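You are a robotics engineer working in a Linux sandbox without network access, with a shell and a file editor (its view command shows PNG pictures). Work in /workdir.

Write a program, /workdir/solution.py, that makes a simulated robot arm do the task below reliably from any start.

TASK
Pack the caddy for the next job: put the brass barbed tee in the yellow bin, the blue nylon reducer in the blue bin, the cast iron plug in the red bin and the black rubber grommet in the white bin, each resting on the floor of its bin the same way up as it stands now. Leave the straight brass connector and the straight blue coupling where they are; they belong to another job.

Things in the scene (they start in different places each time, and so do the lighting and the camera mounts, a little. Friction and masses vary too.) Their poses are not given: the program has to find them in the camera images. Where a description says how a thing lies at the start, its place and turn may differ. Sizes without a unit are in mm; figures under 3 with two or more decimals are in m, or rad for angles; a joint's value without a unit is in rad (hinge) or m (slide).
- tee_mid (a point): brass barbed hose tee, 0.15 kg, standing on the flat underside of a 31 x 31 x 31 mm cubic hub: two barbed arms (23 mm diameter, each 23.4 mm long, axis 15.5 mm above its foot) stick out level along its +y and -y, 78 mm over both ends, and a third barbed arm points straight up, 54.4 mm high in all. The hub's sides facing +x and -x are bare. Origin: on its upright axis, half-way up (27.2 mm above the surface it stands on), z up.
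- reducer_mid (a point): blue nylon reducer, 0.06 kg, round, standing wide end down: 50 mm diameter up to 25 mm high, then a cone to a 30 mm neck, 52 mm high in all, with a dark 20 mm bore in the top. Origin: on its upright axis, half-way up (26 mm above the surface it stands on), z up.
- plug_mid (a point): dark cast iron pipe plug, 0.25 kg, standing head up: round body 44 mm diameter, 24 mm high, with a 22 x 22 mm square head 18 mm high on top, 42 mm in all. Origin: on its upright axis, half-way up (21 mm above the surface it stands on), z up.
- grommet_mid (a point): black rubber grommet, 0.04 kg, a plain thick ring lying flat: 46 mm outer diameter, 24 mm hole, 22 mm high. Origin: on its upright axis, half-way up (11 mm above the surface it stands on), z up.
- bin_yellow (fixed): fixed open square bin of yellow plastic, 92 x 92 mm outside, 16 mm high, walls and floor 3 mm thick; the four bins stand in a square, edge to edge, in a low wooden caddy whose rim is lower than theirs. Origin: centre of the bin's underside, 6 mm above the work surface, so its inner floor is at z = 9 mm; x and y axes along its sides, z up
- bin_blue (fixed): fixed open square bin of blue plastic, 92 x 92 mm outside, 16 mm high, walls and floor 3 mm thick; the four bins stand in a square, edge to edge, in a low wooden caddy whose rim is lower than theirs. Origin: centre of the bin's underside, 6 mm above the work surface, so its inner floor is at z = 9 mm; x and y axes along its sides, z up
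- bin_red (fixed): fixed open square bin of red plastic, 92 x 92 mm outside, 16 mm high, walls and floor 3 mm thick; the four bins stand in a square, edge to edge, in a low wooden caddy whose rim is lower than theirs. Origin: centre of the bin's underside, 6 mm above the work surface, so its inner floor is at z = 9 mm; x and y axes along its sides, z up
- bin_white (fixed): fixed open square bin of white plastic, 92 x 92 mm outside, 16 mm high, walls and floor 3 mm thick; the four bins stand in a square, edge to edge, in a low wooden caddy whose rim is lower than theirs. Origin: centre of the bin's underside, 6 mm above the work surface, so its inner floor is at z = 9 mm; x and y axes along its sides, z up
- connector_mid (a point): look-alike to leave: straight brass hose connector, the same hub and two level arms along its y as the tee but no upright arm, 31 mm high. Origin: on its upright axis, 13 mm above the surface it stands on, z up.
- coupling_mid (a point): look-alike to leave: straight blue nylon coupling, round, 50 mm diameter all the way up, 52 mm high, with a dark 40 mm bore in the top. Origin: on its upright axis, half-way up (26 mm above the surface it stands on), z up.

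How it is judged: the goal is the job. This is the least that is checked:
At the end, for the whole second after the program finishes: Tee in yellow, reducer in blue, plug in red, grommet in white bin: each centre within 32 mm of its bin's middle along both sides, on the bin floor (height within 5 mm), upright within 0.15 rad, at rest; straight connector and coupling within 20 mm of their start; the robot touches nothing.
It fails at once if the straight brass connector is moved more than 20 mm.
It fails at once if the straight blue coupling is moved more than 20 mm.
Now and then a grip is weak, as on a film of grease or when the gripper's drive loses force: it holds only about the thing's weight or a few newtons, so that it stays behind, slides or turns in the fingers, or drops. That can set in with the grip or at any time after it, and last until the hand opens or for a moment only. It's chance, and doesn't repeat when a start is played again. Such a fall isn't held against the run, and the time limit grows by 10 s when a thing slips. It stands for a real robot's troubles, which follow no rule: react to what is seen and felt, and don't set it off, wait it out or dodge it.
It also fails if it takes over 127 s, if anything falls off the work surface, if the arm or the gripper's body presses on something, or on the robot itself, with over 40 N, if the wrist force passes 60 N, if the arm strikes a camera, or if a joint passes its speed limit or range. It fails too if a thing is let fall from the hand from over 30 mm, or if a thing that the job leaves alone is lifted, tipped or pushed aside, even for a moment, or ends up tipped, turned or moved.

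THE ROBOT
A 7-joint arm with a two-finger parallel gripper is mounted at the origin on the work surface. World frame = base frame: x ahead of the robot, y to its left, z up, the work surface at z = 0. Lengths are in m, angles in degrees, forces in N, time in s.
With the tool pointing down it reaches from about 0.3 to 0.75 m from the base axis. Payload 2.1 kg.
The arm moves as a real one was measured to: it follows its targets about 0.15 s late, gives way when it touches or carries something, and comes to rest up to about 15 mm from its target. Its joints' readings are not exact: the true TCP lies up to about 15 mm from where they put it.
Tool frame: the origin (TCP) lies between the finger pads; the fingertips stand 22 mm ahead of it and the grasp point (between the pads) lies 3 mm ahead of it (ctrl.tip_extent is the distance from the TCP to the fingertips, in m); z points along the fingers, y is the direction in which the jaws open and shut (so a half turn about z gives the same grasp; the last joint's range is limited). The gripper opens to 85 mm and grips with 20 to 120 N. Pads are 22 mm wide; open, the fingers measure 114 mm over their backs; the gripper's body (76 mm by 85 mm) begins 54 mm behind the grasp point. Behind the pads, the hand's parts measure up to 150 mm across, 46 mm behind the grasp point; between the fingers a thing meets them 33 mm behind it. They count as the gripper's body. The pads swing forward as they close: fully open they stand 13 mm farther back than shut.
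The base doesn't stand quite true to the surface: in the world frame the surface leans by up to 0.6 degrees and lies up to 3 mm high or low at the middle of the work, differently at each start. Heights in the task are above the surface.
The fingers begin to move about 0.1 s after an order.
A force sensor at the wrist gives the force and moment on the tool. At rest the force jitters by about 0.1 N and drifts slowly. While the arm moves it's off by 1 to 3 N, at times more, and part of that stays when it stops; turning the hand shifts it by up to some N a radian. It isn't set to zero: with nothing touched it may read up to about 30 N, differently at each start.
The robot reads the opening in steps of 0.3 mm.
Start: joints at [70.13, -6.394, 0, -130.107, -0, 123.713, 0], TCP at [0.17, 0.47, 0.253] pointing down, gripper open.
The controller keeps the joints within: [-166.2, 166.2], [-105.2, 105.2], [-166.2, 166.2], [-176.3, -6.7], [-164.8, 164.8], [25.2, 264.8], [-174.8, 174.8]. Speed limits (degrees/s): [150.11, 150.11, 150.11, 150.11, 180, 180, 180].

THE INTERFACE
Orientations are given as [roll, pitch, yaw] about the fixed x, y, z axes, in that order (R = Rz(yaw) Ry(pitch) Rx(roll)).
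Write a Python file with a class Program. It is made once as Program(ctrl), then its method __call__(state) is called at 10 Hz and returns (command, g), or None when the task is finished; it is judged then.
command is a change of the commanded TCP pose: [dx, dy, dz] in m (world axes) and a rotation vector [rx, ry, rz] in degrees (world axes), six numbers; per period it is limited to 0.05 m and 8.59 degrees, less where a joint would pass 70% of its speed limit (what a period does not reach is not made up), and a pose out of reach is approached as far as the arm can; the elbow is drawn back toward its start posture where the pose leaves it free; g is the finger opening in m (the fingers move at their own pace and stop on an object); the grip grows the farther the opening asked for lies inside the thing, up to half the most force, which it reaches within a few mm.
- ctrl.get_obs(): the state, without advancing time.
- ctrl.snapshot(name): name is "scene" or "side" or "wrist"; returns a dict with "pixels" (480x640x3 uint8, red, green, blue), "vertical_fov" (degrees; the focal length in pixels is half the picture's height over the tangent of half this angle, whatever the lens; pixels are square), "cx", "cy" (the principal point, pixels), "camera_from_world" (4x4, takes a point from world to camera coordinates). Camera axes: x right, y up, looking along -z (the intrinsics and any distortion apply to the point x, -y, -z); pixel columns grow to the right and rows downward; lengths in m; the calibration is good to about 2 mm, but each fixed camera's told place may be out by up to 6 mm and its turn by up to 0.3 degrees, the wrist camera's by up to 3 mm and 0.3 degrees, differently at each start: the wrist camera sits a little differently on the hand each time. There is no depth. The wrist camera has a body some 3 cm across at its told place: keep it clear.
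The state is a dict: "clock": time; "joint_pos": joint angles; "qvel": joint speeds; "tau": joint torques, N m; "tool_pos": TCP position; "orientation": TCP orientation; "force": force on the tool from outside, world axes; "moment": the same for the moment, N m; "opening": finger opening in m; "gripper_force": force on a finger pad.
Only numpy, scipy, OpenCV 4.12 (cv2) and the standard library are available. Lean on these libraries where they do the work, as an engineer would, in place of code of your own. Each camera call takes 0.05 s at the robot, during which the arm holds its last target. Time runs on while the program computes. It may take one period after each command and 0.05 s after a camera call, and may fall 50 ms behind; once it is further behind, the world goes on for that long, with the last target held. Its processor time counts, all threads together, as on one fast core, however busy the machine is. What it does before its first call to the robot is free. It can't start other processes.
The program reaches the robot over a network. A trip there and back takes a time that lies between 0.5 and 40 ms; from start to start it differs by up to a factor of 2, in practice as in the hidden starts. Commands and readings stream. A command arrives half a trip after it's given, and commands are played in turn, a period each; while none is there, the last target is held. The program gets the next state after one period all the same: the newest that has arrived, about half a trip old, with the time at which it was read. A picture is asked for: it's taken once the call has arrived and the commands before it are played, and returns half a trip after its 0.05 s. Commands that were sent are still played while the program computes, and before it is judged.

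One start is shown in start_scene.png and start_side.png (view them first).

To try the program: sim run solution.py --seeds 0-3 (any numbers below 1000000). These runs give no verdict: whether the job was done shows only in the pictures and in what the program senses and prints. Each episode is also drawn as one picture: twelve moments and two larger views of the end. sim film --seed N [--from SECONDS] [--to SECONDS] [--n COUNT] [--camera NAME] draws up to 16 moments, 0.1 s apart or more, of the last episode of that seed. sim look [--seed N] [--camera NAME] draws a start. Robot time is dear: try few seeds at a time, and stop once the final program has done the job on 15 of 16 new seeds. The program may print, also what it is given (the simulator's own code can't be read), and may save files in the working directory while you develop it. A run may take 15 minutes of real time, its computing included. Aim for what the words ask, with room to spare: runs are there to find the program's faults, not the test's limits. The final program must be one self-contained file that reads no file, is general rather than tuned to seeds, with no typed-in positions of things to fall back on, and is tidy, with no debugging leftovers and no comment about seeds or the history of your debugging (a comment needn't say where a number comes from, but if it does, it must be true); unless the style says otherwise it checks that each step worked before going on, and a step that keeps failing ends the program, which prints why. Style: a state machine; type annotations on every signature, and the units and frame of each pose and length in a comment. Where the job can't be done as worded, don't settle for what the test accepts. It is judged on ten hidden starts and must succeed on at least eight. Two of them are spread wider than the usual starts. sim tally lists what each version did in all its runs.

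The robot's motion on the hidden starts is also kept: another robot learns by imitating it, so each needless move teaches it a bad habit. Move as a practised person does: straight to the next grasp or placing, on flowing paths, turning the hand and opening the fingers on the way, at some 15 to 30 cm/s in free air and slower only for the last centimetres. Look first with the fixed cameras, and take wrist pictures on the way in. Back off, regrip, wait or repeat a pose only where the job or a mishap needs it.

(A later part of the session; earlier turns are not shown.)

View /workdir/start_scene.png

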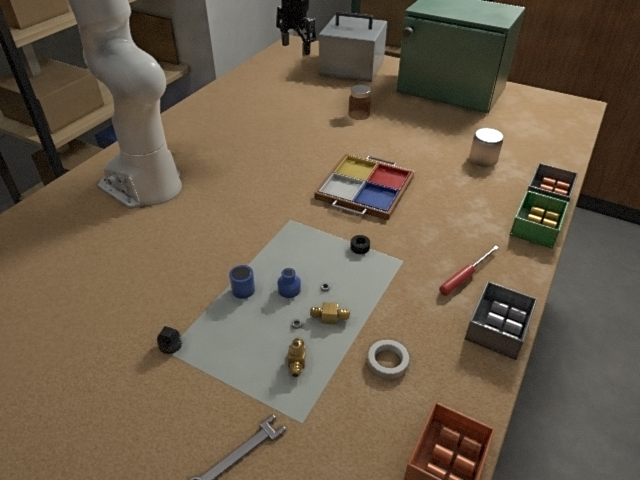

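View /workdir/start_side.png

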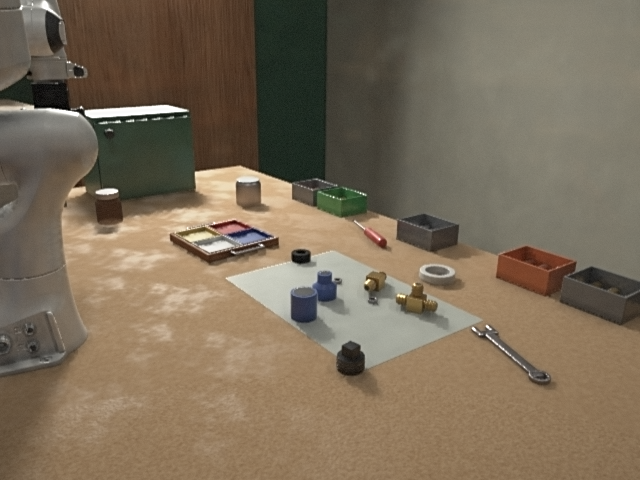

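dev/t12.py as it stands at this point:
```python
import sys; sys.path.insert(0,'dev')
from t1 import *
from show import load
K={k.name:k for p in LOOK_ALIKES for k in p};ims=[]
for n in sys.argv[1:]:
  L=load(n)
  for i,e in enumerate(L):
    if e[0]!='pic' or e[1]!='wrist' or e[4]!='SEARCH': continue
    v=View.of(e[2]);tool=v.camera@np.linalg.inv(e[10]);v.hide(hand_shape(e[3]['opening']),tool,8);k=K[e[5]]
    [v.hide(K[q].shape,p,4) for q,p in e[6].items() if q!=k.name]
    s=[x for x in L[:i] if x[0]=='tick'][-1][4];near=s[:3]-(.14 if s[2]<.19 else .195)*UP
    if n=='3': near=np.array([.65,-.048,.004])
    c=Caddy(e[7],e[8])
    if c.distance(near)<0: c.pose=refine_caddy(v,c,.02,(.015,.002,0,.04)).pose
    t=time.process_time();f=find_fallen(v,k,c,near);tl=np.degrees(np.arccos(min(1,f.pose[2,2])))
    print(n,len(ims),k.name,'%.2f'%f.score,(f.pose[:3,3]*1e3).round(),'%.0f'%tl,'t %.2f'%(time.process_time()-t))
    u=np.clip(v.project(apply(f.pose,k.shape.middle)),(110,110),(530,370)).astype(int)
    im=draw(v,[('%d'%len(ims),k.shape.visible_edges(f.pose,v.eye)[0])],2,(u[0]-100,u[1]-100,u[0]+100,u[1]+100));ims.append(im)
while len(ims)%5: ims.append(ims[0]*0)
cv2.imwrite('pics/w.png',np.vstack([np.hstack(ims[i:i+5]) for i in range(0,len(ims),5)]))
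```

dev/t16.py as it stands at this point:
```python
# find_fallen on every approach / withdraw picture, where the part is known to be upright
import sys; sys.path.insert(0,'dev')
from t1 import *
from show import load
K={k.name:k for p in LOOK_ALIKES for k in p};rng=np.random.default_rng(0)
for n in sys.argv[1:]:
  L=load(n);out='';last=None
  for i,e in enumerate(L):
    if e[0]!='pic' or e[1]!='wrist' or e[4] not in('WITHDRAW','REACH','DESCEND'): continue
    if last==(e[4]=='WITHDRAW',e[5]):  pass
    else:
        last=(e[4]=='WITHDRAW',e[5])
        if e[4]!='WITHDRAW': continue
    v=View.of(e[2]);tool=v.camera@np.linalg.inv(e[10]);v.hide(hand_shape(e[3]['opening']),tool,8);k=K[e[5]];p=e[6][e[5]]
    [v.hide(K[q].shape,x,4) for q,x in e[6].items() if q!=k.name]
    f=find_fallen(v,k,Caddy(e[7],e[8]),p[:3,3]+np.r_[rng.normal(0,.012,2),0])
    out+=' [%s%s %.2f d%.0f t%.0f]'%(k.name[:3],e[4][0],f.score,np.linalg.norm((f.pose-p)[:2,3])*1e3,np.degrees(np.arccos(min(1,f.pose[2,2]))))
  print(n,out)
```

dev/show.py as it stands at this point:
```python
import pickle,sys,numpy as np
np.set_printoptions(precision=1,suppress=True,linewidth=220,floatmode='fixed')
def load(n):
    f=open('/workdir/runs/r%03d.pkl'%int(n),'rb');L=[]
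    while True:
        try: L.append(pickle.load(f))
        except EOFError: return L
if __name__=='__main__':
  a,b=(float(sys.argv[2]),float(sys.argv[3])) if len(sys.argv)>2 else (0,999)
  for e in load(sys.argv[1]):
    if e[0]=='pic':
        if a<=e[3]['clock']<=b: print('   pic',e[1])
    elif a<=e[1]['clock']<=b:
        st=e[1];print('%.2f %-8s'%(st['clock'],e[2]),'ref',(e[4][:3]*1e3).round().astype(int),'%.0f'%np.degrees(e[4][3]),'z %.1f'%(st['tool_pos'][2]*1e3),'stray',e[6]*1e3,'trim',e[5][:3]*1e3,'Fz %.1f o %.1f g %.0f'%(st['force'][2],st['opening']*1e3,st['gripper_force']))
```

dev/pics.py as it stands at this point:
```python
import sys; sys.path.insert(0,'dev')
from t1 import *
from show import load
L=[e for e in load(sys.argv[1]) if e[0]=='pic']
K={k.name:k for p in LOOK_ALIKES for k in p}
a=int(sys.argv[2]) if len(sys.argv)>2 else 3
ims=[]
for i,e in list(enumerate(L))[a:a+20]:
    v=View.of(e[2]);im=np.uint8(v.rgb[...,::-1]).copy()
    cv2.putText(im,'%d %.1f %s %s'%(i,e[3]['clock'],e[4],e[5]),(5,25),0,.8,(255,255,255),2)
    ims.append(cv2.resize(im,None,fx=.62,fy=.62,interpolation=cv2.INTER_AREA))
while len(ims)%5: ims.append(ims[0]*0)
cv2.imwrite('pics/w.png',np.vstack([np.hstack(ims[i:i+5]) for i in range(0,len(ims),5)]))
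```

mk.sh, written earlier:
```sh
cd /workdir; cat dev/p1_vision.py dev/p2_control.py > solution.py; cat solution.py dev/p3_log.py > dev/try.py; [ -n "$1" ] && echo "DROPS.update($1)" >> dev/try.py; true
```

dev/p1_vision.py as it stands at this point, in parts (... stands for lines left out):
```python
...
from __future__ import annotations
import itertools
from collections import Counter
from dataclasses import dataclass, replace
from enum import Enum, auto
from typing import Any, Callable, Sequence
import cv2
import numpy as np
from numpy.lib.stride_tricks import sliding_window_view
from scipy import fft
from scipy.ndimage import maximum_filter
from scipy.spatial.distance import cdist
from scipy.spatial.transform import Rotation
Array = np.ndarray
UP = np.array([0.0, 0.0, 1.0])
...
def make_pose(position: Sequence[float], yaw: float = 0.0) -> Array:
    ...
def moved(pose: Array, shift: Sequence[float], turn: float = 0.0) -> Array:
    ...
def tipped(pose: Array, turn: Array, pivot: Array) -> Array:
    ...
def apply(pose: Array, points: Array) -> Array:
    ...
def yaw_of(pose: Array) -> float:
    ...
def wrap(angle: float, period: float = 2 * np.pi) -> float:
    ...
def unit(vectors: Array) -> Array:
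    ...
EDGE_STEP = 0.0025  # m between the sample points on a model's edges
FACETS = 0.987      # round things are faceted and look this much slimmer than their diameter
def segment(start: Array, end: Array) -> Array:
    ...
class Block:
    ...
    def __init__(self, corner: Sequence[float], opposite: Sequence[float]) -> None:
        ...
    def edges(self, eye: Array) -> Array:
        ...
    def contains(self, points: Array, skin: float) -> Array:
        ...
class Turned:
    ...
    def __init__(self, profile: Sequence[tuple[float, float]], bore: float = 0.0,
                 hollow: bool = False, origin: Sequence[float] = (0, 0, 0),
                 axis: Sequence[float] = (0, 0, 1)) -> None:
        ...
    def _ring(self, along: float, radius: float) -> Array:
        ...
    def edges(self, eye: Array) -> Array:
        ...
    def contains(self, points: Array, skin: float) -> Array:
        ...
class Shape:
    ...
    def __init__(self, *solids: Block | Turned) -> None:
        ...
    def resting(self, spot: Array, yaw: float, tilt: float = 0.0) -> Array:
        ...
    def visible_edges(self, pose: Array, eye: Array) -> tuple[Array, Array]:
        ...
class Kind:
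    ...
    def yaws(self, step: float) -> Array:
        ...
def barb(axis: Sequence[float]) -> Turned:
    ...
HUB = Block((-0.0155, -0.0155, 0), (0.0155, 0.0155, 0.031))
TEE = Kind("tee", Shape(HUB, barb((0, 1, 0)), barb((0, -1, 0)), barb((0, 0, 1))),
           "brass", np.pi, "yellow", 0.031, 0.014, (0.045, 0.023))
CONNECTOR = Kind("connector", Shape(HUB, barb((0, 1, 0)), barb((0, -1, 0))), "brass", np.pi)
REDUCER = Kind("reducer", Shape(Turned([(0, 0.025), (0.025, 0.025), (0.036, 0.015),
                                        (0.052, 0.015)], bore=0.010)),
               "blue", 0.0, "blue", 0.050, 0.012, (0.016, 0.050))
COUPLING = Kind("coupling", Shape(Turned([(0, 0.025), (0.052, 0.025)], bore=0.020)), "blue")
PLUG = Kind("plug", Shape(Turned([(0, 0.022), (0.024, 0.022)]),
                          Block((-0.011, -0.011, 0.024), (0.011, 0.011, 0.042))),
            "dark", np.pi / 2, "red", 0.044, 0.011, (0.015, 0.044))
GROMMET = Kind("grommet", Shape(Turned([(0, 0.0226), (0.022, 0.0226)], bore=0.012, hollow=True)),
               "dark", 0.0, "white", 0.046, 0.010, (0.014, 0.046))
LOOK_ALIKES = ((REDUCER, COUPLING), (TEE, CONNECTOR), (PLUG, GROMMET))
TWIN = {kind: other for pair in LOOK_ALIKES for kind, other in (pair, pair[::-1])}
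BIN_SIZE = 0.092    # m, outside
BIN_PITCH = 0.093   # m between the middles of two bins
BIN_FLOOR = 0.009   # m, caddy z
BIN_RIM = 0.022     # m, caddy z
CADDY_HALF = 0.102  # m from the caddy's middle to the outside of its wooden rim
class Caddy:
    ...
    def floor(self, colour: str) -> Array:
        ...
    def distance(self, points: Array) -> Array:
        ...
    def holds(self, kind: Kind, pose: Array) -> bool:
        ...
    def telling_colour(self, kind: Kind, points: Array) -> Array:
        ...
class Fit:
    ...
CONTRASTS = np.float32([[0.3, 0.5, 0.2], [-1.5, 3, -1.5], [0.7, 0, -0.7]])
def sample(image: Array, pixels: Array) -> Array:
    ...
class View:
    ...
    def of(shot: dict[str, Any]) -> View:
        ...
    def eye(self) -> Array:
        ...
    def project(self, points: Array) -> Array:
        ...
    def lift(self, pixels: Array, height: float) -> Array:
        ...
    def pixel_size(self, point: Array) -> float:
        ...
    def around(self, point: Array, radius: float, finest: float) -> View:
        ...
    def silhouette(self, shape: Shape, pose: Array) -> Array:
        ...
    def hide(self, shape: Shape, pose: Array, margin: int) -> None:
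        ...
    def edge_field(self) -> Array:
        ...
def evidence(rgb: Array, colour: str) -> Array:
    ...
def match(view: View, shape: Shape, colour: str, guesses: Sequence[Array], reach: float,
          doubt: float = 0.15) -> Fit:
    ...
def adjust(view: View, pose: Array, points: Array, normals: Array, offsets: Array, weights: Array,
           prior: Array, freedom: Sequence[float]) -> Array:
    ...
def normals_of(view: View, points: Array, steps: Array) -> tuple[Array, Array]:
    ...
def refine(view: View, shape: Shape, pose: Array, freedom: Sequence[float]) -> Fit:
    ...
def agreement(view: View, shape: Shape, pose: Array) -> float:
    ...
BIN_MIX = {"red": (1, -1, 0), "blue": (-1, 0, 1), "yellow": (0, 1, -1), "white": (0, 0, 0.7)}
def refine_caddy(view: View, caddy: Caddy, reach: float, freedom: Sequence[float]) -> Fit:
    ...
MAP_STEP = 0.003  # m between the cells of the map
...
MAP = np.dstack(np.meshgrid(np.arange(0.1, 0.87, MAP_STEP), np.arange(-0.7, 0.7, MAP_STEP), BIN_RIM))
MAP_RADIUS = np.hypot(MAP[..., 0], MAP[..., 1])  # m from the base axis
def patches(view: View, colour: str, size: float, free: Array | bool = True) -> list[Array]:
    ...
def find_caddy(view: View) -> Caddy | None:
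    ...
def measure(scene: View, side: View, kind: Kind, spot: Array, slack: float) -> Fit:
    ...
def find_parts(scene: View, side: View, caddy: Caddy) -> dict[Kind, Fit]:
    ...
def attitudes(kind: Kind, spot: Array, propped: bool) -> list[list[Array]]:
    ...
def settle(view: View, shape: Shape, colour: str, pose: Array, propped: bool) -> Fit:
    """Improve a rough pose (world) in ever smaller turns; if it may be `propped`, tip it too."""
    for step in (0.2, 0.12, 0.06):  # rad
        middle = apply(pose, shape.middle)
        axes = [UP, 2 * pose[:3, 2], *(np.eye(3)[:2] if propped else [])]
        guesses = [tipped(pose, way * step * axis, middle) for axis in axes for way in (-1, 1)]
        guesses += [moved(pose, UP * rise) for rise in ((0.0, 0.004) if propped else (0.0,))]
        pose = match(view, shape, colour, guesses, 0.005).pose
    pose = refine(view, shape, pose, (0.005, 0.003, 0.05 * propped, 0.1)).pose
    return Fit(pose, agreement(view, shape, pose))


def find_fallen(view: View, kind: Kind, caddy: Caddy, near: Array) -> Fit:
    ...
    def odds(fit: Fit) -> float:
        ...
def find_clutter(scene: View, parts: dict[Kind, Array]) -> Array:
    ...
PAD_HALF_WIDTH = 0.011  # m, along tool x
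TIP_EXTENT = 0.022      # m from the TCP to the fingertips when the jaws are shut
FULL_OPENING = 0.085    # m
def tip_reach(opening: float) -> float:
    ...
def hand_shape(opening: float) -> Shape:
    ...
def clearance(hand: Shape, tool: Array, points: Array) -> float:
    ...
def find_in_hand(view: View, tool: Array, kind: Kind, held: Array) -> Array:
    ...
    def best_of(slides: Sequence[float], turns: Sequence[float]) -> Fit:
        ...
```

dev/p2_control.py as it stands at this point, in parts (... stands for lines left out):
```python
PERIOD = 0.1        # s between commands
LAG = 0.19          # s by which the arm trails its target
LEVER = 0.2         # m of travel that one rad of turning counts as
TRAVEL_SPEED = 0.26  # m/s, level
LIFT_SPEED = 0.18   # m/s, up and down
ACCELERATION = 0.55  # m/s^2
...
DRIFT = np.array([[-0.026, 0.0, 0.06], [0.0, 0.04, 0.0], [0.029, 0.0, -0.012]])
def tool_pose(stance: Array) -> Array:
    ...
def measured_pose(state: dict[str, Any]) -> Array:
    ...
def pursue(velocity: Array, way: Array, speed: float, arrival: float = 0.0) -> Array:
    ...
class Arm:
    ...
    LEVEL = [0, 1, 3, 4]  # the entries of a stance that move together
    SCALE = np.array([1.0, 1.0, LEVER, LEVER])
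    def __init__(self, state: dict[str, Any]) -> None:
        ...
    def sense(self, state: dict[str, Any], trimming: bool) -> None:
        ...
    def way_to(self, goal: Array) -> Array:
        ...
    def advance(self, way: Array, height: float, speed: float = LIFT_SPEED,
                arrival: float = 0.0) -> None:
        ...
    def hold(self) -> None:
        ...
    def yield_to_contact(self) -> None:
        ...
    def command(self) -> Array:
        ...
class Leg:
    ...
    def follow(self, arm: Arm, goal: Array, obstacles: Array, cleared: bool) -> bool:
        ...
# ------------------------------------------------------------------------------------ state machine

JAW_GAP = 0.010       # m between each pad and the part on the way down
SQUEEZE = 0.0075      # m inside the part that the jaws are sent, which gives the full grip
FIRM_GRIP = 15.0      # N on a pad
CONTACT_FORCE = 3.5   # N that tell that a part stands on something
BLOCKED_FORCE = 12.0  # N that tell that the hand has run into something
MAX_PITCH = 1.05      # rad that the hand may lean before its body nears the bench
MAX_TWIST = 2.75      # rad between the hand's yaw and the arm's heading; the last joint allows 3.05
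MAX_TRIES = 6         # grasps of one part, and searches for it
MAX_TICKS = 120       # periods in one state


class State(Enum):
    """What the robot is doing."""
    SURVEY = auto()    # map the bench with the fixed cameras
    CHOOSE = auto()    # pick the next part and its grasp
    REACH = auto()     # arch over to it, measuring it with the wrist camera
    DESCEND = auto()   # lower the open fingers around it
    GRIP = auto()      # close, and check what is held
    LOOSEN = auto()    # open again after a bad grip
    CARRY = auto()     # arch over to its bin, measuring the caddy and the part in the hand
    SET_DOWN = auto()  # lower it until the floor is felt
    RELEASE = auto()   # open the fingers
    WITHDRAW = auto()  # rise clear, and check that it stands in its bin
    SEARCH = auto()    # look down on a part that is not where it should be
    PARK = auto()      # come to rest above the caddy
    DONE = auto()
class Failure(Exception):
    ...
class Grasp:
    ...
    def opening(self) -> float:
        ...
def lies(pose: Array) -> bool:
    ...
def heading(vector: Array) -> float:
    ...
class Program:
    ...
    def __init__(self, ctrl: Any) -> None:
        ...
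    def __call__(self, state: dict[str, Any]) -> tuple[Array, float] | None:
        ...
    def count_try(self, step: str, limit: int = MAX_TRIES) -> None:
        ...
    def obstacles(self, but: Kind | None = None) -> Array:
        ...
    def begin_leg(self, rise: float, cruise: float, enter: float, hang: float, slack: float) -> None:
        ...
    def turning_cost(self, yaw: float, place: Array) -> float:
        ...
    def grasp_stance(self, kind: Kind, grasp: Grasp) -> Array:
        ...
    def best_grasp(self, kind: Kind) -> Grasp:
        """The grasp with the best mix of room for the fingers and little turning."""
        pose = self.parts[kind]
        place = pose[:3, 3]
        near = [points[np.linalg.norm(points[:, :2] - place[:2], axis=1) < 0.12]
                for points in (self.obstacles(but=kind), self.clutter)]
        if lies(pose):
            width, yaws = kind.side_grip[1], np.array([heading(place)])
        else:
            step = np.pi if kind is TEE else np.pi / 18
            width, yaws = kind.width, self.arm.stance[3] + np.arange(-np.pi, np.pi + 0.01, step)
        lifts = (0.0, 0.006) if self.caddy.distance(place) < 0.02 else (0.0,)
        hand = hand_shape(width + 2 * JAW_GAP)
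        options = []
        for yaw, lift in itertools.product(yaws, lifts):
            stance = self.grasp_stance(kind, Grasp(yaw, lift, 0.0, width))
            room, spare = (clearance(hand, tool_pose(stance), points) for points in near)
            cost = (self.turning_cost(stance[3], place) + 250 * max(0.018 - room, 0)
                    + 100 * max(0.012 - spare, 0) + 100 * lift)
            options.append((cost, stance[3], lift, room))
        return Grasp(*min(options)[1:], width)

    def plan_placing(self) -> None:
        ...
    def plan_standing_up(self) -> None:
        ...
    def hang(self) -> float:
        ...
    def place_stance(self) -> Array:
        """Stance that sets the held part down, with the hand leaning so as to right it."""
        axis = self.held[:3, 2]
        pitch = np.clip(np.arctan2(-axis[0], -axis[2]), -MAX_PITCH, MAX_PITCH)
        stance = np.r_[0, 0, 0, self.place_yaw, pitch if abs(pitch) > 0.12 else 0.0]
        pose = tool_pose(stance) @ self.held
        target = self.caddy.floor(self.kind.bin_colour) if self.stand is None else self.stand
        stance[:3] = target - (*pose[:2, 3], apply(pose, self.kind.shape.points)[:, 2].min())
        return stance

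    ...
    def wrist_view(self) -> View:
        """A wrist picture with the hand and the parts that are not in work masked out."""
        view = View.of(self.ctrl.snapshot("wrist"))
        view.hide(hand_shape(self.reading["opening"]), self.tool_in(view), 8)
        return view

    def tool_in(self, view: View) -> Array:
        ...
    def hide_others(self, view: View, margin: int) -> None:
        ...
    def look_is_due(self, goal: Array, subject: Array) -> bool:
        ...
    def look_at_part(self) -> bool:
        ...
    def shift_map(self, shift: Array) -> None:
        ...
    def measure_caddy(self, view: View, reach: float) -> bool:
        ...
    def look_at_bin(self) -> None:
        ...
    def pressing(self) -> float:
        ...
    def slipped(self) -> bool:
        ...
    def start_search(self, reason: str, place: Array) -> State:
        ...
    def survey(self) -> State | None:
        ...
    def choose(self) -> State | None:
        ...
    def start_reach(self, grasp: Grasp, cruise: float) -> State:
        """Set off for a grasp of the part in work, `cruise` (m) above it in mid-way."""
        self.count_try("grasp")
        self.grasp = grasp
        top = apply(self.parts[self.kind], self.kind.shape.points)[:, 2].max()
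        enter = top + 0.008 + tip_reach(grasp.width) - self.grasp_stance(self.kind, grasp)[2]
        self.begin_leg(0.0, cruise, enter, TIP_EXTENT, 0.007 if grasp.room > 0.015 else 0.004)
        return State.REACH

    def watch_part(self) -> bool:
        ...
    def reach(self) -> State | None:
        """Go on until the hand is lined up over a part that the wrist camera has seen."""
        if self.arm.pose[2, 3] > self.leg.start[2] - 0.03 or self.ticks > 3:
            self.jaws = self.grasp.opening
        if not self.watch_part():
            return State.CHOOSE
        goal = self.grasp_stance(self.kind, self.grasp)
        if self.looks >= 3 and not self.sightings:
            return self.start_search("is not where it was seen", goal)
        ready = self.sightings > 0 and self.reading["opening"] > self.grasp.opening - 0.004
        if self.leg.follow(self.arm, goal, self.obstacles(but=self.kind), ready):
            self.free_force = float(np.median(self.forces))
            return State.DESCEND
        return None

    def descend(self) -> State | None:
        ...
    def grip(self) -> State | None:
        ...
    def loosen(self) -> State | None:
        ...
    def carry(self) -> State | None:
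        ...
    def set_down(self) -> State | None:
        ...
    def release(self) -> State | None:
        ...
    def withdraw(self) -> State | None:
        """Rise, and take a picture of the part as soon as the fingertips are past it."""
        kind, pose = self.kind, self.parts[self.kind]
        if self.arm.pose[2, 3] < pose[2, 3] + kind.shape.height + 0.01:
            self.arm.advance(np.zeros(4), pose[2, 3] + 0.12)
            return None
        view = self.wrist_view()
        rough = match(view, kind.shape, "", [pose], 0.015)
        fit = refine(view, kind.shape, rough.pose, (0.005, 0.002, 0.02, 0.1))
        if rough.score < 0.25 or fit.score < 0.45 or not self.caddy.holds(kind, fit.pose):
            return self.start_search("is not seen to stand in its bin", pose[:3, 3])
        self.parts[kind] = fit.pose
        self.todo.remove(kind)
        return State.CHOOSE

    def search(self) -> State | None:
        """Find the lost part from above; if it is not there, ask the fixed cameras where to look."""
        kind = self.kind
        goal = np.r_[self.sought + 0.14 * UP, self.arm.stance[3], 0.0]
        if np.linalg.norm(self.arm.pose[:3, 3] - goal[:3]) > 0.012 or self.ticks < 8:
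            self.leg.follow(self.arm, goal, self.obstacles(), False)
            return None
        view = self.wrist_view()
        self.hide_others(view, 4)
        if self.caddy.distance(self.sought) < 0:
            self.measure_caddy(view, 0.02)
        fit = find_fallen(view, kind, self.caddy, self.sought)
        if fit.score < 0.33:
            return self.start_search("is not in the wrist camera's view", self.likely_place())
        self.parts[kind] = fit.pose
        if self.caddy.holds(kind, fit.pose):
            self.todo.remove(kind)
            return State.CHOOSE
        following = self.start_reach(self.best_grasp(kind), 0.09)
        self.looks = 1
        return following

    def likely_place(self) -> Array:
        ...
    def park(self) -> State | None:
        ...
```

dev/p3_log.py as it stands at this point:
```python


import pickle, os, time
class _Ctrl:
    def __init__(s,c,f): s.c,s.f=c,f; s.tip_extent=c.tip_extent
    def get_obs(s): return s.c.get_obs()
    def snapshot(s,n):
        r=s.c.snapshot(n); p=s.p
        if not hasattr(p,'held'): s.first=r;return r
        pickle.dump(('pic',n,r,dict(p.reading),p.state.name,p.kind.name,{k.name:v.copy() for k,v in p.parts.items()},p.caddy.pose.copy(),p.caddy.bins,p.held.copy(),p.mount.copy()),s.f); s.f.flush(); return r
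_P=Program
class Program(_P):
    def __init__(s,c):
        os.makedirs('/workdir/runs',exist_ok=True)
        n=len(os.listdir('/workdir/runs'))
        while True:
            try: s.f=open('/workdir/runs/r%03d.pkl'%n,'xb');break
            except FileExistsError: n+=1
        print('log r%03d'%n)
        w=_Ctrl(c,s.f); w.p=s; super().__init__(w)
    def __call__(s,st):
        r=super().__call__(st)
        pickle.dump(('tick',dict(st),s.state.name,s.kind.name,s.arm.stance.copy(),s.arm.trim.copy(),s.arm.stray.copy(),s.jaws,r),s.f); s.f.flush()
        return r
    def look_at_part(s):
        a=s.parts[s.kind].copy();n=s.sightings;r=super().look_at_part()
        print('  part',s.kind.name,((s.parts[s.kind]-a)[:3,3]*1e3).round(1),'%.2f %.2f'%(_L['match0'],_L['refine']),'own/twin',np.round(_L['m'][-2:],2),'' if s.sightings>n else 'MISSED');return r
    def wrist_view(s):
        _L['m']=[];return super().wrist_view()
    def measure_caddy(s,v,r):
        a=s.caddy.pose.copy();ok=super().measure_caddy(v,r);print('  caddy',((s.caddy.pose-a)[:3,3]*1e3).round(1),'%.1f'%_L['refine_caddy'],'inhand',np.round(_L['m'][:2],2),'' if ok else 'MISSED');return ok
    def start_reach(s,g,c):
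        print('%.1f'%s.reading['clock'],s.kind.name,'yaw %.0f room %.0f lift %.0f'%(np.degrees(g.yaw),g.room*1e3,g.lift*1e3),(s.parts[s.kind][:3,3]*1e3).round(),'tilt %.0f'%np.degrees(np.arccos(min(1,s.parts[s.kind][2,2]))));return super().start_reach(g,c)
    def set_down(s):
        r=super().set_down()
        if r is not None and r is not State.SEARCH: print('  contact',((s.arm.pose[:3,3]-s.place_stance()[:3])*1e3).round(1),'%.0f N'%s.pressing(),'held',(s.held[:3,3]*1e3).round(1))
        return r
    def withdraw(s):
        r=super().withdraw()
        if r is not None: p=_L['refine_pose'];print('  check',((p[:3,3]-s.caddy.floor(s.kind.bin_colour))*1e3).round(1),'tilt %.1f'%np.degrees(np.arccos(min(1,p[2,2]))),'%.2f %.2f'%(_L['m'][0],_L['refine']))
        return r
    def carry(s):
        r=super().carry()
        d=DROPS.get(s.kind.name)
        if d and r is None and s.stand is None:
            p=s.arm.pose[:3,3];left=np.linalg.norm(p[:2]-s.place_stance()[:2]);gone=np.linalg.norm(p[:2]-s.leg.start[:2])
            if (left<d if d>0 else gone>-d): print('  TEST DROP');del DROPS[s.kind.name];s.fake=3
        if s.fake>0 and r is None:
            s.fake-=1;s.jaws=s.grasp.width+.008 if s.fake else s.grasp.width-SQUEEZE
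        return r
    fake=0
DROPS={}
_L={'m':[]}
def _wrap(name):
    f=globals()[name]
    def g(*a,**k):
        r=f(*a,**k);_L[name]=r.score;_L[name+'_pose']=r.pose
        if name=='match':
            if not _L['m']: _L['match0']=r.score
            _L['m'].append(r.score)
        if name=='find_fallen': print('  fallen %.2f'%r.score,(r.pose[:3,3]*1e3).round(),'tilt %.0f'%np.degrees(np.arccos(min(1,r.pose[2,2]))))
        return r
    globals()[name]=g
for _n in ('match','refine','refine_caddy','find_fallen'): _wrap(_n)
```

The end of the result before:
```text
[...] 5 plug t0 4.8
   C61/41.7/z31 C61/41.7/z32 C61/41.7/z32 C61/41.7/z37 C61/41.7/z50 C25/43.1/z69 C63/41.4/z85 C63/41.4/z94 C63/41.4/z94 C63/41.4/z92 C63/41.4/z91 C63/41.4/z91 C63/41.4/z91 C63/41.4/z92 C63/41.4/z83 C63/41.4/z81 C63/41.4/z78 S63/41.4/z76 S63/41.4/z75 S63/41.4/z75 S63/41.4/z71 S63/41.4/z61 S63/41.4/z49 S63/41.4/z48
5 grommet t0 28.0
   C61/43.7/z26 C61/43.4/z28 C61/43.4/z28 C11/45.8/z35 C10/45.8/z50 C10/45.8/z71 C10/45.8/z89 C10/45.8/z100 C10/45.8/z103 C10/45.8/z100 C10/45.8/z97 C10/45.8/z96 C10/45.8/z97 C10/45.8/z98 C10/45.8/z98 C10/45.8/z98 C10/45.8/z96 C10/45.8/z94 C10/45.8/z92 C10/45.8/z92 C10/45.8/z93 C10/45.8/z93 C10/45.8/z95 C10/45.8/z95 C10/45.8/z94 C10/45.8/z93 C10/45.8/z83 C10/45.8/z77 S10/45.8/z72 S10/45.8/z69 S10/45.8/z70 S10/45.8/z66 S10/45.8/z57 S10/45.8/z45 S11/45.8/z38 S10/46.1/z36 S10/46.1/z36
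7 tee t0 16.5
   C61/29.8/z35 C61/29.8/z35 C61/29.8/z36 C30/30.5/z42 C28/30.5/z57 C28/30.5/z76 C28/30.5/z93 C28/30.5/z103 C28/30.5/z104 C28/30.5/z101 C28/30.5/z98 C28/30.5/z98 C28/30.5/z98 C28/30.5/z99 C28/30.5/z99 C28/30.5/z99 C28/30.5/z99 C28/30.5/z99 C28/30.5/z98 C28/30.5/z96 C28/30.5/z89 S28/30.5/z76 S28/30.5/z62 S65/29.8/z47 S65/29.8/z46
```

```bash
cd /workdir && python - <<'E'
def sub(s,a,b):
    assert s.count(a)==1,(s.count(a),a); return s.replace(a,b)
s=open('dev/p1_vision.py').read()
s=sub(s,'''    for step in (0.2, 0.12, 0.06):  # rad
        middle = apply(pose, shape.middle)
        axes = [UP, 2 * pose[:3, 2], *(np.eye(3)[:2] if propped else [])]
''','''    leaning = propped and pose[2, 2] < 0.99
    for step in (0.2, 0.12, 0.06):  # rad
        middle = apply(pose, shape.middle)
        axes = [UP, 2 * pose[:3, 2], *(np.eye(3)[:2] if leaning else [])]
''')
s=sub(s,"(0.005, 0.003, 0.05 * propped, 0.1)","(0.005, 0.003, 0.05 * leaning, 0.1)")
s=sub(s,'if it may be `propped`, tip it too.','if it may be `propped`, raise it too.')
open('dev/p1_vision.py','w').write(s)
s=open('dev/p2_control.py').read()
s=sub(s,"MAX_PITCH = 1.05      # rad that the hand may lean before its body nears the bench\n",
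"""MAX_PITCH = 1.25      # rad that the hand may lean before its body nears the bench
BIN_PITCH_LIMIT = 0.45
""".replace("BIN_PITCH_LIMIT = 0.45\n","CADDY_LEAN = 0.45     # rad that it may lean among the packed parts\nSELF_RIGHTING = 0.5   # rad of tilt from which every part drops back onto its foot\n"))
s=sub(s,'''        axis = self.held[:3, 2]
        pitch = np.clip(np.arctan2(-axis[0], -axis[2]), -MAX_PITCH, MAX_PITCH)
        stance = np.r_[0, 0, 0, self.place_yaw, pitch if abs(pitch) > 0.12 else 0.0]
''','''        axis = self.held[:3, 2]  # tool frame
        if self.stand is None:
            pitch = np.clip(np.arctan2(-axis[0], -axis[2]), -CADDY_LEAN, CADDY_LEAN)
        else:
            pitch = min(np.arccos(np.clip(-axis[2], -1, 1)) - SELF_RIGHTING, MAX_PITCH)
        stance = np.r_[0, 0, 0, self.place_yaw, pitch if abs(pitch) > 0.12 else 0.0]
''')
s=sub(s,"lifts = (0.0, 0.006) if self.caddy.distance(place) < 0.02 else (0.0,)","lifts = (0.0, 0.003 if lies(pose) else 0.006) if self.caddy.distance(place) < 0.02 else (0.0,)")
s=sub(s,'''        if self.arm.pose[2, 3] > self.leg.start[2] - 0.03 or self.ticks > 3:
            self.jaws = self.grasp.opening
''','')
s=sub(s,"        self.grasp = grasp\n","        self.grasp, self.jaws = grasp, grasp.opening\n")
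s=sub(s,"A wrist picture with the hand and the parts that are not in work masked out.","A wrist picture with the hand masked out.")
s=sub(s,'''        fit = refine(view, kind.shape, rough.pose, (0.005, 0.002, 0.02, 0.1))
        if rough.score < 0.25 or fit.score < 0.45 or not self.caddy.holds(kind, fit.pose):
            return self.start_search("is not seen to stand in its bin", pose[:3, 3])
        self.parts[kind] = fit.pose
''','''        seen = refine(view, kind.shape, rough.pose, (0.005, 0.002, 0.02, 0.1)).pose
        least = 0.52 if kind.colour == "dark" else 0.34  # the others match their bins' colours
        if agreement(view, kind.shape, seen) < least or not self.caddy.holds(kind, seen):
            return self.start_search("is not seen to stand in its bin", pose[:3, 3])
        self.parts[kind] = seen
''')
s=sub(s,"if fit.score < 0.33:","if fit.score < 0.3:")
s=sub(s,"        self.looks = 1\n","        self.looks = self.sightings = 1\n")
open('dev/p2_control.py','w').write(s)
s=open('dev/p3_log.py').read()
s=sub(s,"'%.2f %.2f'%(_L['m'][0],_L['refine']))","'%.2f %.2f'%(_L['m'][0],_L['agree']))")
s+='''_ag=agreement
def agreement(*a):
    _L['agree']=_ag(*a);return _L['agree']
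'''
open('dev/p3_log.py','w').write(s)
E
export OMP_NUM_THREADS=1 OPENBLAS_NUM_THREADS=1; python dev/t12.py 8 9 3 & python dev/t16.py 2 4; wait; sh dev/mk.sh "dict(plug=0.11)"; sim run dev/try.py --seeds 9-10 | grep -v "  part \|  caddy "
```

```text
2  [teeR 0.49 d7 t0] [teeW 0.49 d0 t0] [redD 0.65 d3 t0] [redW 0.53 d2 t0] [groD 0.76 d2 t0] [groW 0.77 d1 t0] [pluD 0.61 d2 t0] [pluW 0.66 d3 t0]
4  [teeD 0.46 d4 t0] [teeW 0.42 d2 t0] [redD 0.62 d3 t0] [redW 0.52 d1 t0] [groD 0.68 d3 t0] [groW 0.62 d4 t0] [pluD 0.55 d4 t0] [pluW 0.69 d3 t0]
8 0 tee 0.45 [492.0  10.0  15.0] 90 t 0.67
8 1 tee 0.48 [484.0  14.0  16.0] 90 t 0.63
8 2 tee 0.38 [ 381.0 -483.0    1.0] 0 t 0.65
8 3 reducer 0.47 [424.0 227.0  13.0] 0 t 0.55
8 4 plug 0.64 [528.0 319.0  44.0] 120 t 1.12
8 5 plug 0.64 [527.0 315.0  43.0] 113 t 1.13
8 6 plug 0.61 [529.0 314.0  46.0] 120 t 0.91
8 7 plug 0.65 [530.0 312.0  44.0] 121 t 1.18
8 8 grommet 0.69 [450.0 271.0  24.0] 21 t 0.50
9 9 plug 0.53 [644.0 172.0  54.0] 146 t 1.35
9 10 plug 0.57 [643.0 178.0  60.0] 151 t 1.53
9 11 plug 0.57 [642.0 177.0  60.0] 150 t 1.12
9 12 plug 0.54 [643.0 177.0  57.0] 152 t 0.90
9 13 plug 0.59 [642.0 177.0  62.0] 152 t 1.15
9 14 plug 0.56 [644.0 178.0  56.0] 154 t 1.15
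3 15 plug 0.44 [656.0 -61.0   5.0] 0 t 0.84
seed 9: ran (45.53 s, 1.7 s of it while the program computed)
  peaks (forces smoothed over 0.04 s; joint_speed as a share of its limit): {'wrist_N': 12.67, 'joint_speed': 0.71}
  printed:
    log r010
    0.1 plug yaw 70 room 80 lift 0 [635. -16.  -0.] tilt 0
      TEST DROP
    The plug slipped from the fingers.
      fallen 0.47 [626. 181.  48.] tilt 126
    7.0 plug yaw 173 room 15 lift 3 [626. 181.  48.] tilt 126
      contact [-1.6 -2.   0.6] 5 N held [12.8  0.   2.3]
    The plug had toppled and has been stood up.
      fallen 0.01 [370. 224.   4.] tilt 0
    The plug is not in the wrist camera's view.
      fallen 0.43 [383. 236.   4.] tilt 0
    16.9 plug yaw 121 room 1000 lift 0 [383. 236.   4.] tilt 0
      contact [-2.8  0.6  0.6] 7 N held [ 0.8  0.  30.1]
      check [-1.1  3.8  0.5] tilt 1.4 0.71 0.65
    22.6 tee yaw 35 room 46 lift 0 [ 478. -144.    4.] tilt 0
      contact [-1.4  0.6 -2.7] 4 N held [ 2.3  0.  32.9]
      check [1.6 0.9 0.3] tilt 0.9 0.46 0.40
    29.6 grommet yaw 52 room 1000 lift 0 [ 686. -162.    2.] tilt 0
      contact [-2.   0.1 -0.4] 4 N held [ 1.1  0.  27.5]
      check [-0.7  2.8  0.5] tilt 0.3 0.71 0.69
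    36.2 reducer yaw 52 room 46 lift 0 [ 564. -258.    4.] tilt 0
      contact [-0.8  0.6 -3.2] 4 N held [ 0.6  0.  28.7]
      check [ 0.7  1.4 -1.1] tilt 0.7 0.70 0.49
    All four parts stand in their bins.
seed 10: ran (54.83 s, 2.32 s of it while the program computed)
  peaks (forces smoothed over 0.04 s; joint_speed as a share of its limit): {'wrist_N': 12.6, 'joint_speed': 0.53}
  printed:
    log r011
    0.1 tee yaw 4 room 32 lift 0 [442. -63.   0.] tilt 0
      contact [-1.6 -1.  -2.3] 8 N held [ 1.5  0.  32.7]
      check [ 2.7 -3.   1.1] tilt 0.7 0.79 0.49
    8.5 reducer yaw 38 room 39 lift 0 [ 637. -141.   -0.] tilt 0
      contact [-3.1 -1.1 -0.9] 5 N held [ 0.3  0.  28.5]
      check [ 1.8 -2.8 -0.4] tilt 0.6 0.64 0.48
    15.4 plug yaw 38 room 51 lift 0 [ 436. -179.    2.] tilt 0
      TEST DROP
    The plug slipped from the fingers.
      fallen 0.64 [546. 321.  58.] tilt 133
    22.0 plug yaw 188 room 20 lift 3 [546. 321.  58.] tilt 133
    The plug was not between the fingers as expected.
      fallen 0.60 [552. 312.  43.] tilt 120
    27.7 plug yaw -88 room 8 lift 3 [552. 312.  43.] tilt 120
      contact [-0.9 -0.2 -7.1] 9 N held [13.6  0.   8. ]
    The plug had toppled and has been stood up.
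      fallen 0.17 [437. 118.  33.] tilt 120
    The plug is not in the wrist camera's view.
      fallen 0.58 [423.  40.   3.] tilt 0
    39.6 plug yaw -82 room 1000 lift 0 [423.  40.   3.] tilt 0
      contact [1.4 0.8 1.8] 9 N held [ 0.6  0.  29.6]
      check [-0.7  1.1 -0.1] tilt 0.6 0.90 0.68
    45.1 grommet yaw -52 room 1000 lift 0 [ 576. -225.    2.] tilt 0
      contact [-1.   0.5  0.3] 8 N held [ 0.3  0.  27.2]
      check [-3.1 -0.7 -0.4] tilt 0.8 0.65 0.64
    All four parts stand in their bins.
seed 9 drawn, picture: /workdir/pics/film_29_9.png
seed 10 drawn, picture: /workdir/pics/film_29_10.png
2 run
```

View /workdir/pics/film_29_9.png

```bash
cd /workdir && python dev/show.py 10 8.5 17.2 | cut -c1-150; python dev/pics.py 10 0 >/dev/null 2>&1; python - <<'E'
import sys; sys.path.insert(0,'dev')
from show import *
for n in (10,11):
  print([(i,e[1],e[4]) for i,e in enumerate([e for e in load(n) if e[0]=='pic']) if e[4]=='SEARCH'])
E
```

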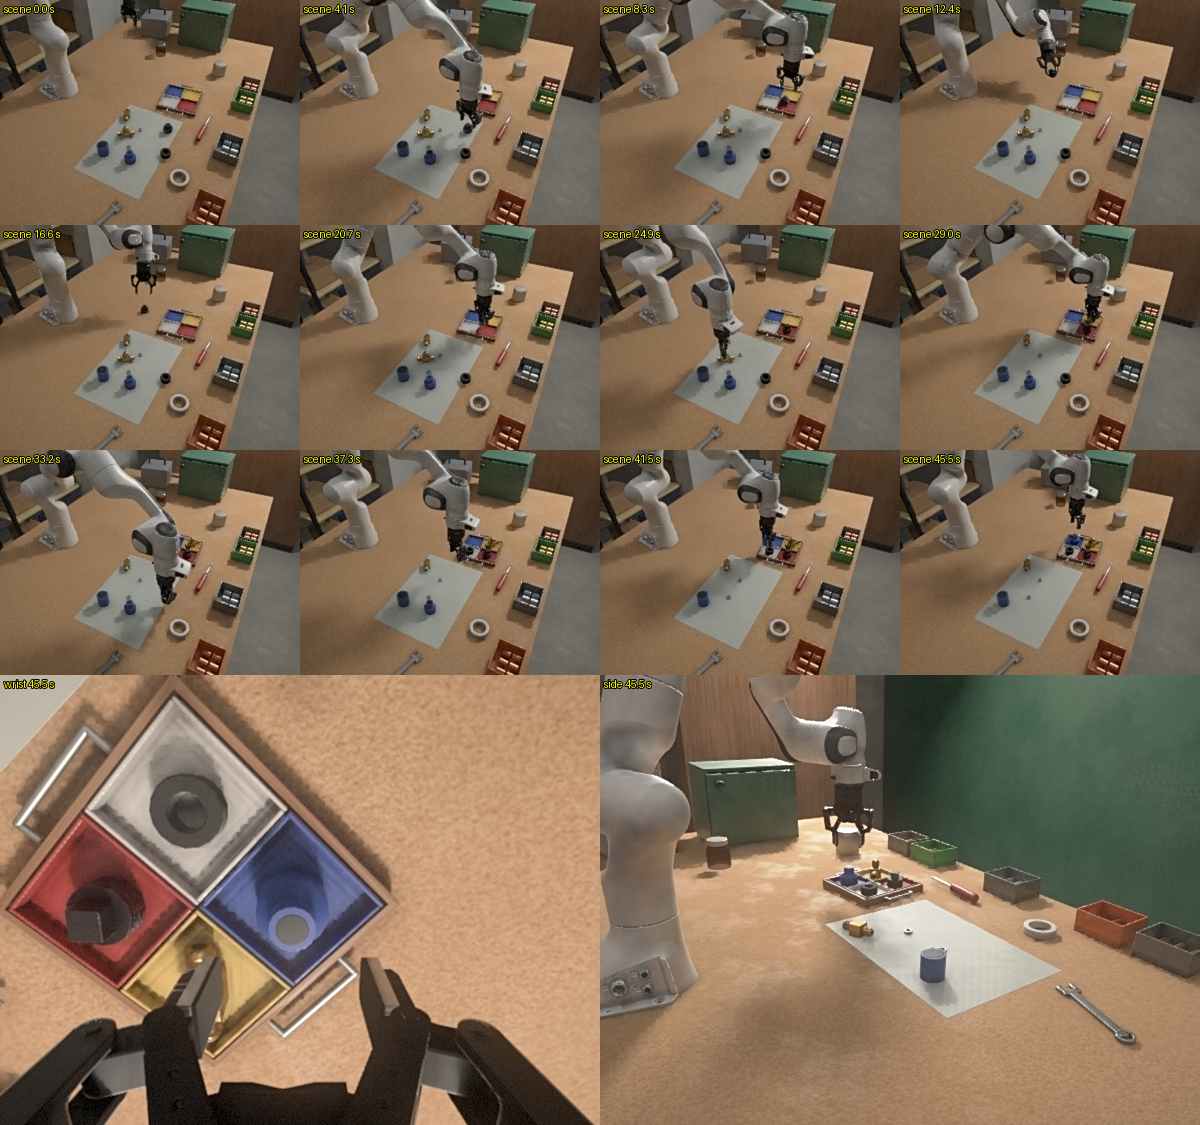

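```text
8.56 REACH    ref [648 170 144] 123 z 143.0 stray [ 5.2  1.4 -1.2] trim [ 0.6 -2.1  0.5] Fz -3.1 o 64.1 g 0
8.66 REACH    ref [647 172 144] 131 z 143.0 stray [ 5.8  1.6 -1.2] trim [ 0.5 -2.2  0.5] Fz -3.9 o 64.1 g 0
8.76 REACH    ref [645 174 144] 138 z 142.5 stray [ 6.1  1.6 -1.7] trim [ 0.4 -2.2  0.5] Fz -3.6 o 64.1 g 0
8.86 REACH    ref [644 175 144] 145 z 141.8 stray [ 6.2  1.7 -2.3] trim [ 0.3 -2.2  0.5] Fz -4.2 o 64.1 g 0
8.96 REACH    ref [642 177 144] 153 z 141.3 stray [ 6.3  1.8 -2.9] trim [ 0.2 -2.3  0.6] Fz -4.7 o 64.1 g 0
9.06 REACH    ref [641 178 139] 159 z 140.8 stray [ 6.5  2.0 -3.3] trim [ 0.1 -2.3  0.7] Fz -4.7 o 64.1 g 0
9.16 REACH    ref [640 179 130] 165 z 140.4 stray [ 6.7  2.1 -3.8] trim [-0.0 -2.3  0.7] Fz -3.8 o 64.1 g 0
9.26 REACH    ref [639 180 120] 169 z 139.5 stray [ 6.6  1.8 -4.2] trim [-0.2 -2.4  0.8] Fz -3.5 o 64.1 g 0
9.36 REACH    ref [639 181 110] 172 z 136.6 stray [ 4.9  0.8 -1.7] trim [-0.3 -2.4  0.8] Fz -3.7 o 64.1 g 0
9.46 REACH    ref [638 181 102] 173 z 129.4 stray [ 2.2 -0.4  0.4] trim [-0.3 -2.4  0.8] Fz -3.8 o 64.1 g 0
   pic wrist
9.56 DESCEND  ref [643 183  88] 173 z 118.8 stray [ 0.4 -1.2 -0.1] trim [-0.3 -2.3  0.8] Fz -3.9 o 64.1 g 0
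9.74 DESCEND  ref [643 183  74] 173 z 100.2 stray [ 0.3 -1.2 -2.0] trim [-0.4 -2.1  1.0] Fz -4.1 o 64.1 g 0
9.84 DESCEND  ref [643 183  62] 173 z 94.9 stray [ 1.0 -0.8 -5.3] trim [-0.8 -1.9  2.4] Fz -2.4 o 64.1 g 0
9.94 DESCEND  ref [643 183  54] 173 z 85.7 stray [-1.8 -1.1 -0.6] trim [-0.0 -1.6  2.3] Fz -2.4 o 64.1 g 0
10.04 DESCEND  ref [643 183  51] 173 z 72.1 stray [-0.7  0.2 -0.4] trim [ 0.1 -2.0  2.2] Fz -3.1 o 64.1 g 0
10.14 GRIP     ref [643 183  51] 173 z 58.7 stray [ 0.3  0.7 -2.2] trim [-0.4 -2.2  2.4] Fz -4.2 o 64.1 g 0
10.24 GRIP     ref [643 183  51] 173 z 50.0 stray [ 0.0  0.3 -3.6] trim [-0.4 -2.2  2.4] Fz -4.9 o 64.1 g 0
10.34 GRIP     ref [643 183  51] 173 z 47.2 stray [-0.1  0.3 -3.7] trim [-0.4 -2.2  2.4] Fz -4.1 o 54.6 g 0
10.44 CARRY    ref [643 183  60] 173 z 47.5 stray [ 0.9  1.2 -3.4] trim [-0.4 -2.2  2.4] Fz -4.4 o 42.0 g 62
10.54 CARRY    ref [643 183  74] 173 z 47.8 stray [ 0.4  0.4 -3.1] trim [-0.6 -2.4  4.0] Fz -4.3 o 42.0 g 62
10.64 CARRY    ref [643 183  92] 173 z 48.9 stray [ 0.1 -0.3 -2.9] trim [-0.6 -2.2  4.6] Fz -7.3 o 42.0 g 61
10.74 CARRY    ref [643 183 109] 173 z 55.8 stray [-0.3 -1.2 -5.4] trim [-0.4 -1.7  5.2] Fz -7.8 o 42.0 g 61
10.84 CARRY    ref [638 184 122] 172 z 72.1 stray [ 1.7 -1.2 -3.7] trim [-1.3 -1.5  5.4] Fz -6.2 o 42.0 g 61
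10.94 CARRY    ref [629 186 131] 170 z 94.3 stray [ 2.2 -1.3  0.6] trim [-2.0 -1.1  5.3] Fz -6.1 o 42.0 g 61
11.04 CARRY    ref [617 189 135] 168 z 115.8 stray [ 1.2 -1.5  5.4] trim [-1.8 -0.6  5.1] Fz -5.2 o 42.0 g 61
11.14 CARRY    ref [601 192 135] 165 z 130.0 stray [ 1.4 -1.7  7.3] trim [-2.0 -0.5  4.8] Fz -4.0 o 42.0 g 61
11.24 CARRY    ref [585 195 135] 161 z 136.0 stray [-1.7 -0.7  5.0] trim [-1.9 -0.5  4.6] Fz -5.4 o 42.0 g 62
11.34 CARRY    ref [569 199 135] 158 z 136.5 stray [-0.8  1.3  1.7] trim [-1.9 -0.5  4.5] Fz -5.1 o 42.0 g 61
11.44 CARRY    ref [553 202 135] 154 z 133.1 stray [ 1.1  1.6 -1.7] trim [-1.9 -0.6  4.6] Fz -4.7 o 42.0 g 61
11.54 CARRY    ref [537 205 135] 151 z 129.9 stray [-0.0  1.6 -4.9] trim [-1.9 -0.6  4.7] Fz -5.9 o 42.0 g 61
11.64 CARRY    ref [520 209 135] 147 z 129.5 stray [-1.4  1.2 -5.3] trim [-1.9 -0.6  4.7] Fz -7.4 o 42.0 g 61
11.74 CARRY    ref [504 212 135] 144 z 131.1 stray [-1.0 -0.3 -3.7] trim [-1.9 -0.6  4.8] Fz -6.2 o 42.0 g 61
11.84 CARRY    ref [488 216 135] 141 z 131.8 stray [ 0.4  1.6 -3.0] trim [-1.9 -0.6  4.9] Fz -4.6 o 42.0 g 62
11.94 CARRY    ref [472 219 135] 137 z 129.3 stray [-1.2  3.0 -5.5] trim [-1.8 -0.7  5.0] Fz -5.4 o 42.0 g 61
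12.04 CARRY    ref [456 222 135] 134 z 127.1 stray [-3.2  2.8 -7.7] trim [-1.8 -0.7  5.1] Fz -5.9 o 42.0 g 61
12.14 CARRY    ref [440 226 135] 130 z 127.3 stray [-3.9  2.2 -7.4] trim [-1.7 -0.8  5.2] Fz -7.1 o 42.0 g 62
12.24 CARRY    ref [426 229 132] 127 z 130.7 stray [-4.6  1.0 -4.1] trim [-1.6 -0.8  5.3] Fz -6.1 o 42.0 g 62
12.34 CARRY    ref [415 231 126] 125 z 134.5 stray [-5.3 -1.0 -0.3] trim [-1.6 -0.8  5.3] Fz -5.4 o 42.0 g 62
12.44 CARRY    ref [406 233 120] 123 z 136.4 stray [-4.1 -3.2  1.8] trim [-1.5 -0.7  5.3] Fz -5.1 o 42.0 g 62
12.54 CARRY    ref [400 234 115] 122 z 134.3 stray [-1.4 -3.2  2.7] trim [-1.5 -0.6  5.2] Fz -5.3 o 42.0 g 62
12.64 CARRY    ref [396 235 112] 121 z 127.9 stray [ 2.3 -2.1  2.2] trim [-1.5 -0.6  5.1] Fz -5.7 o 42.0 g 62
12.74 SET_DOWN ref [395 235 103] 121 z 119.0 stray [ 5.1 -1.5 -0.8] trim [-1.8 -0.5  5.2] Fz -6.9 o 42.0 g 62
12.84 SET_DOWN ref [395 235  93] 121 z 111.0 stray [ 6.3 -0.8 -4.0] trim [-2.3 -0.4  5.5] Fz -6.6 o 42.0 g 62
12.94 SET_DOWN ref [395 235  83] 121 z 104.2 stray [ 7.2  0.9 -6.7] trim [-3.5 -0.6  6.4] Fz -5.9 o 42.0 g 62
13.04 SET_DOWN ref [395 235  73] 121 z 96.6 stray [ 8.6  2.6 -5.3] trim [-6.4 -1.7  7.0] Fz -5.8 o 42.0 g 62
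13.14 SET_DOWN ref [395 235  63] 121 z 88.5 stray [ 9.5  1.5 -3.4] trim [-9.2 -1.8  7.2] Fz -5.6 o 42.0 g 62
13.24 SET_DOWN ref [395 235  53] 121 z 79.1 stray [ 8.3 -0.2 -2.8] trim [-10.6  -1.2   7.4] Fz -5.1 o 42.0 g 62
13.34 SET_DOWN ref [395 235  43] 121 z 68.5 stray [ 5.1 -0.9 -3.4] trim [-11.2  -1.0   7.7] Fz -6.0 o 42.0 g 62
13.44 SET_DOWN ref [395 235  38] 121 z 58.0 stray [ 1.7 -0.6 -3.9] trim [-11.1  -1.1   8.1] Fz -6.5 o 42.0 g 62
13.54 SET_DOWN ref [395 235  35] 121 z 48.8 stray [-0.3  0.1 -3.1] trim [-10.7  -1.2   8.3] Fz -5.9 o 42.0 g 62
13.64 SET_DOWN ref [395 235  32] 121 z 41.5 stray [-1.0 -0.2 -0.9] trim [-10.5  -1.0   8.3] Fz -6.2 o 42.0 g 62
13.74 SET_DOWN ref [395 235  29] 121 z 37.2 stray [-1.5 -1.6 -0.3] trim [-10.0  -0.3   8.3] Fz -6.7 o 42.0 g 62
13.84 SET_DOWN ref [395 235  26] 121 z 36.3 stray [-1.5 -2.3  1.8] trim [-9.6  0.4  7.7] Fz -5.3 o 42.0 g 62
13.94 SET_DOWN ref [395 235  23] 121 z 36.7 stray [-1.6 -2.2  5.2] trim [-9.2  0.9  6.1] Fz -5.7 o 42.0 g 62
14.04 SET_DOWN ref [395 235  20] 121 z 36.1 stray [-1.7 -2.0  7.6] trim [-8.8  1.3  4.1] Fz -3.6 o 42.0 g 62
14.14 RELEASE  ref [395 235  34] 121 z 35.4 stray [-1.6 -2.0  9.9] trim [-8.3  1.9  1.7] Fz -0.2 o 42.0 g 62
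14.24 RELEASE  ref [395 235  34] 121 z 35.0 stray [-1.8 -1.9 12.5] trim [-8.3  1.9  1.7] Fz 2.4 o 42.0 g 62
14.34 RELEASE  ref [395 235  34] 121 z 34.3 stray [-1.1 -0.9 13.1] trim [-8.3  1.9  1.7] Fz -4.6 o 51.5 g 0
14.44 SEARCH   ref [395 235  40] 121 z 34.7 stray [ 0.6 -0.1  0.3] trim [-8.3  1.9  1.7] Fz -3.6 o 63.7 g 0
14.54 SEARCH   ref [395 235  51] 121 z 35.2 stray [1.4 0.0 0.7] trim [-9.0  1.9  1.5] Fz -4.0 o 64.1 g 0
14.64 SEARCH   ref [395 235  67] 121 z 36.2 stray [1.4 0.2 1.2] trim [-9.4  1.8  1.0] Fz -4.0 o 64.1 g 0
14.74 SEARCH   ref [395 235  85] 121 z 39.8 stray [ 0.9  1.1 -1.3] trim [-9.4  1.3  1.6] Fz -5.4 o 64.1 g 0
14.84 SEARCH   ref [395 235 103] 121 z 48.9 stray [-0.3  1.8 -3.7] trim [-9.1  0.7  1.9] Fz -4.6 o 64.1 g 0
14.94 SEARCH   ref [395 235 120] 121 z 64.5 stray [-1.4  2.4 -4.8] trim [-8.5  0.0  2.1] Fz -4.7 o 64.1 g 0
15.04 SEARCH   ref [395 235 132] 121 z 85.3 stray [-1.9  2.5 -1.9] trim [-8.0 -0.6  2.2] Fz -4.2 o 64.1 g 0
15.14 SEARCH   ref [395 235 141] 121 z 105.5 stray [-1.3  2.8  0.5] trim [-7.9 -1.4  2.1] Fz -3.0 o 64.1 g 0
15.24 SEARCH   ref [395 235 144] 121 z 124.6 stray [0.4 1.9 3.4] trim [-8.1 -1.5  2.0] Fz -4.5 o 64.1 g 0
   pic wrist
   pic scene
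   pic side
15.34 SEARCH   ref [391 235 144] 121 z 140.5 stray [2.0 0.5 7.3] trim [-8.2 -1.4  1.8] Fz -4.7 o 64.1 g 0
16.06 SEARCH   ref [387 235 144] 121 z 149.3 stray [ 0.1 -5.8  5.1] trim [-8.2  1.4 -0.6] Fz -3.7 o 64.1 g 0
16.16 SEARCH   ref [383 235 144] 121 z 146.2 stray [-0.3 -3.1  2.0] trim [-8.0  1.5 -0.4] Fz -4.6 o 64.1 g 0
16.26 SEARCH   ref [379 235 144] 121 z 140.9 stray [ 3.7  0.2 -3.2] trim [-8.1  1.4 -0.2] Fz -4.4 o 64.1 g 0
16.36 SEARCH   ref [375 235 144] 121 z 139.2 stray [ 8.8 -0.7 -5.0] trim [-8.3  1.4 -0.1] Fz -4.4 o 64.1 g 0
16.46 SEARCH   ref [372 235 144] 121 z 140.8 stray [11.8 -3.9 -3.4] trim [-8.5  1.5 -0.1] Fz -3.4 o 64.1 g 0
16.56 SEARCH   ref [370 235 144] 121 z 142.9 stray [11.0 -6.5 -1.3] trim [-8.7  1.6 -0.0] Fz -3.6 o 64.1 g 0
16.66 SEARCH   ref [368 235 144] 121 z 144.2 stray [ 7.9 -7.7  0.0] trim [-8.8  1.8 -0.0] Fz -2.6 o 64.1 g 0
16.76 SEARCH   ref [367 235 144] 121 z 144.4 stray [ 4.5 -7.6  0.2] trim [-9.0  2.0 -0.0] Fz -3.2 o 64.1 g 0
   pic wrist
16.86 REACH    ref [374 235 135] 121 z 143.7 stray [ 2.2 -6.6 -0.4] trim [-9.0  2.2 -0.0] Fz -3.7 o 64.1 g 0
[(5, 'wrist', 'SEARCH'), (7, 'wrist', 'SEARCH'), (8, 'scene', 'SEARCH'), (9, 'side', 'SEARCH'), (10, 'wrist', 'SEARCH')]
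[(15, 'wrist', 'SEARCH'), (17, 'wrist', 'SEARCH'), (19, 'wrist', 'SEARCH'), (20, 'scene', 'SEARCH'), (21, 'side', 'SEARCH'), (22, 'wrist', 'SEARCH')]
```

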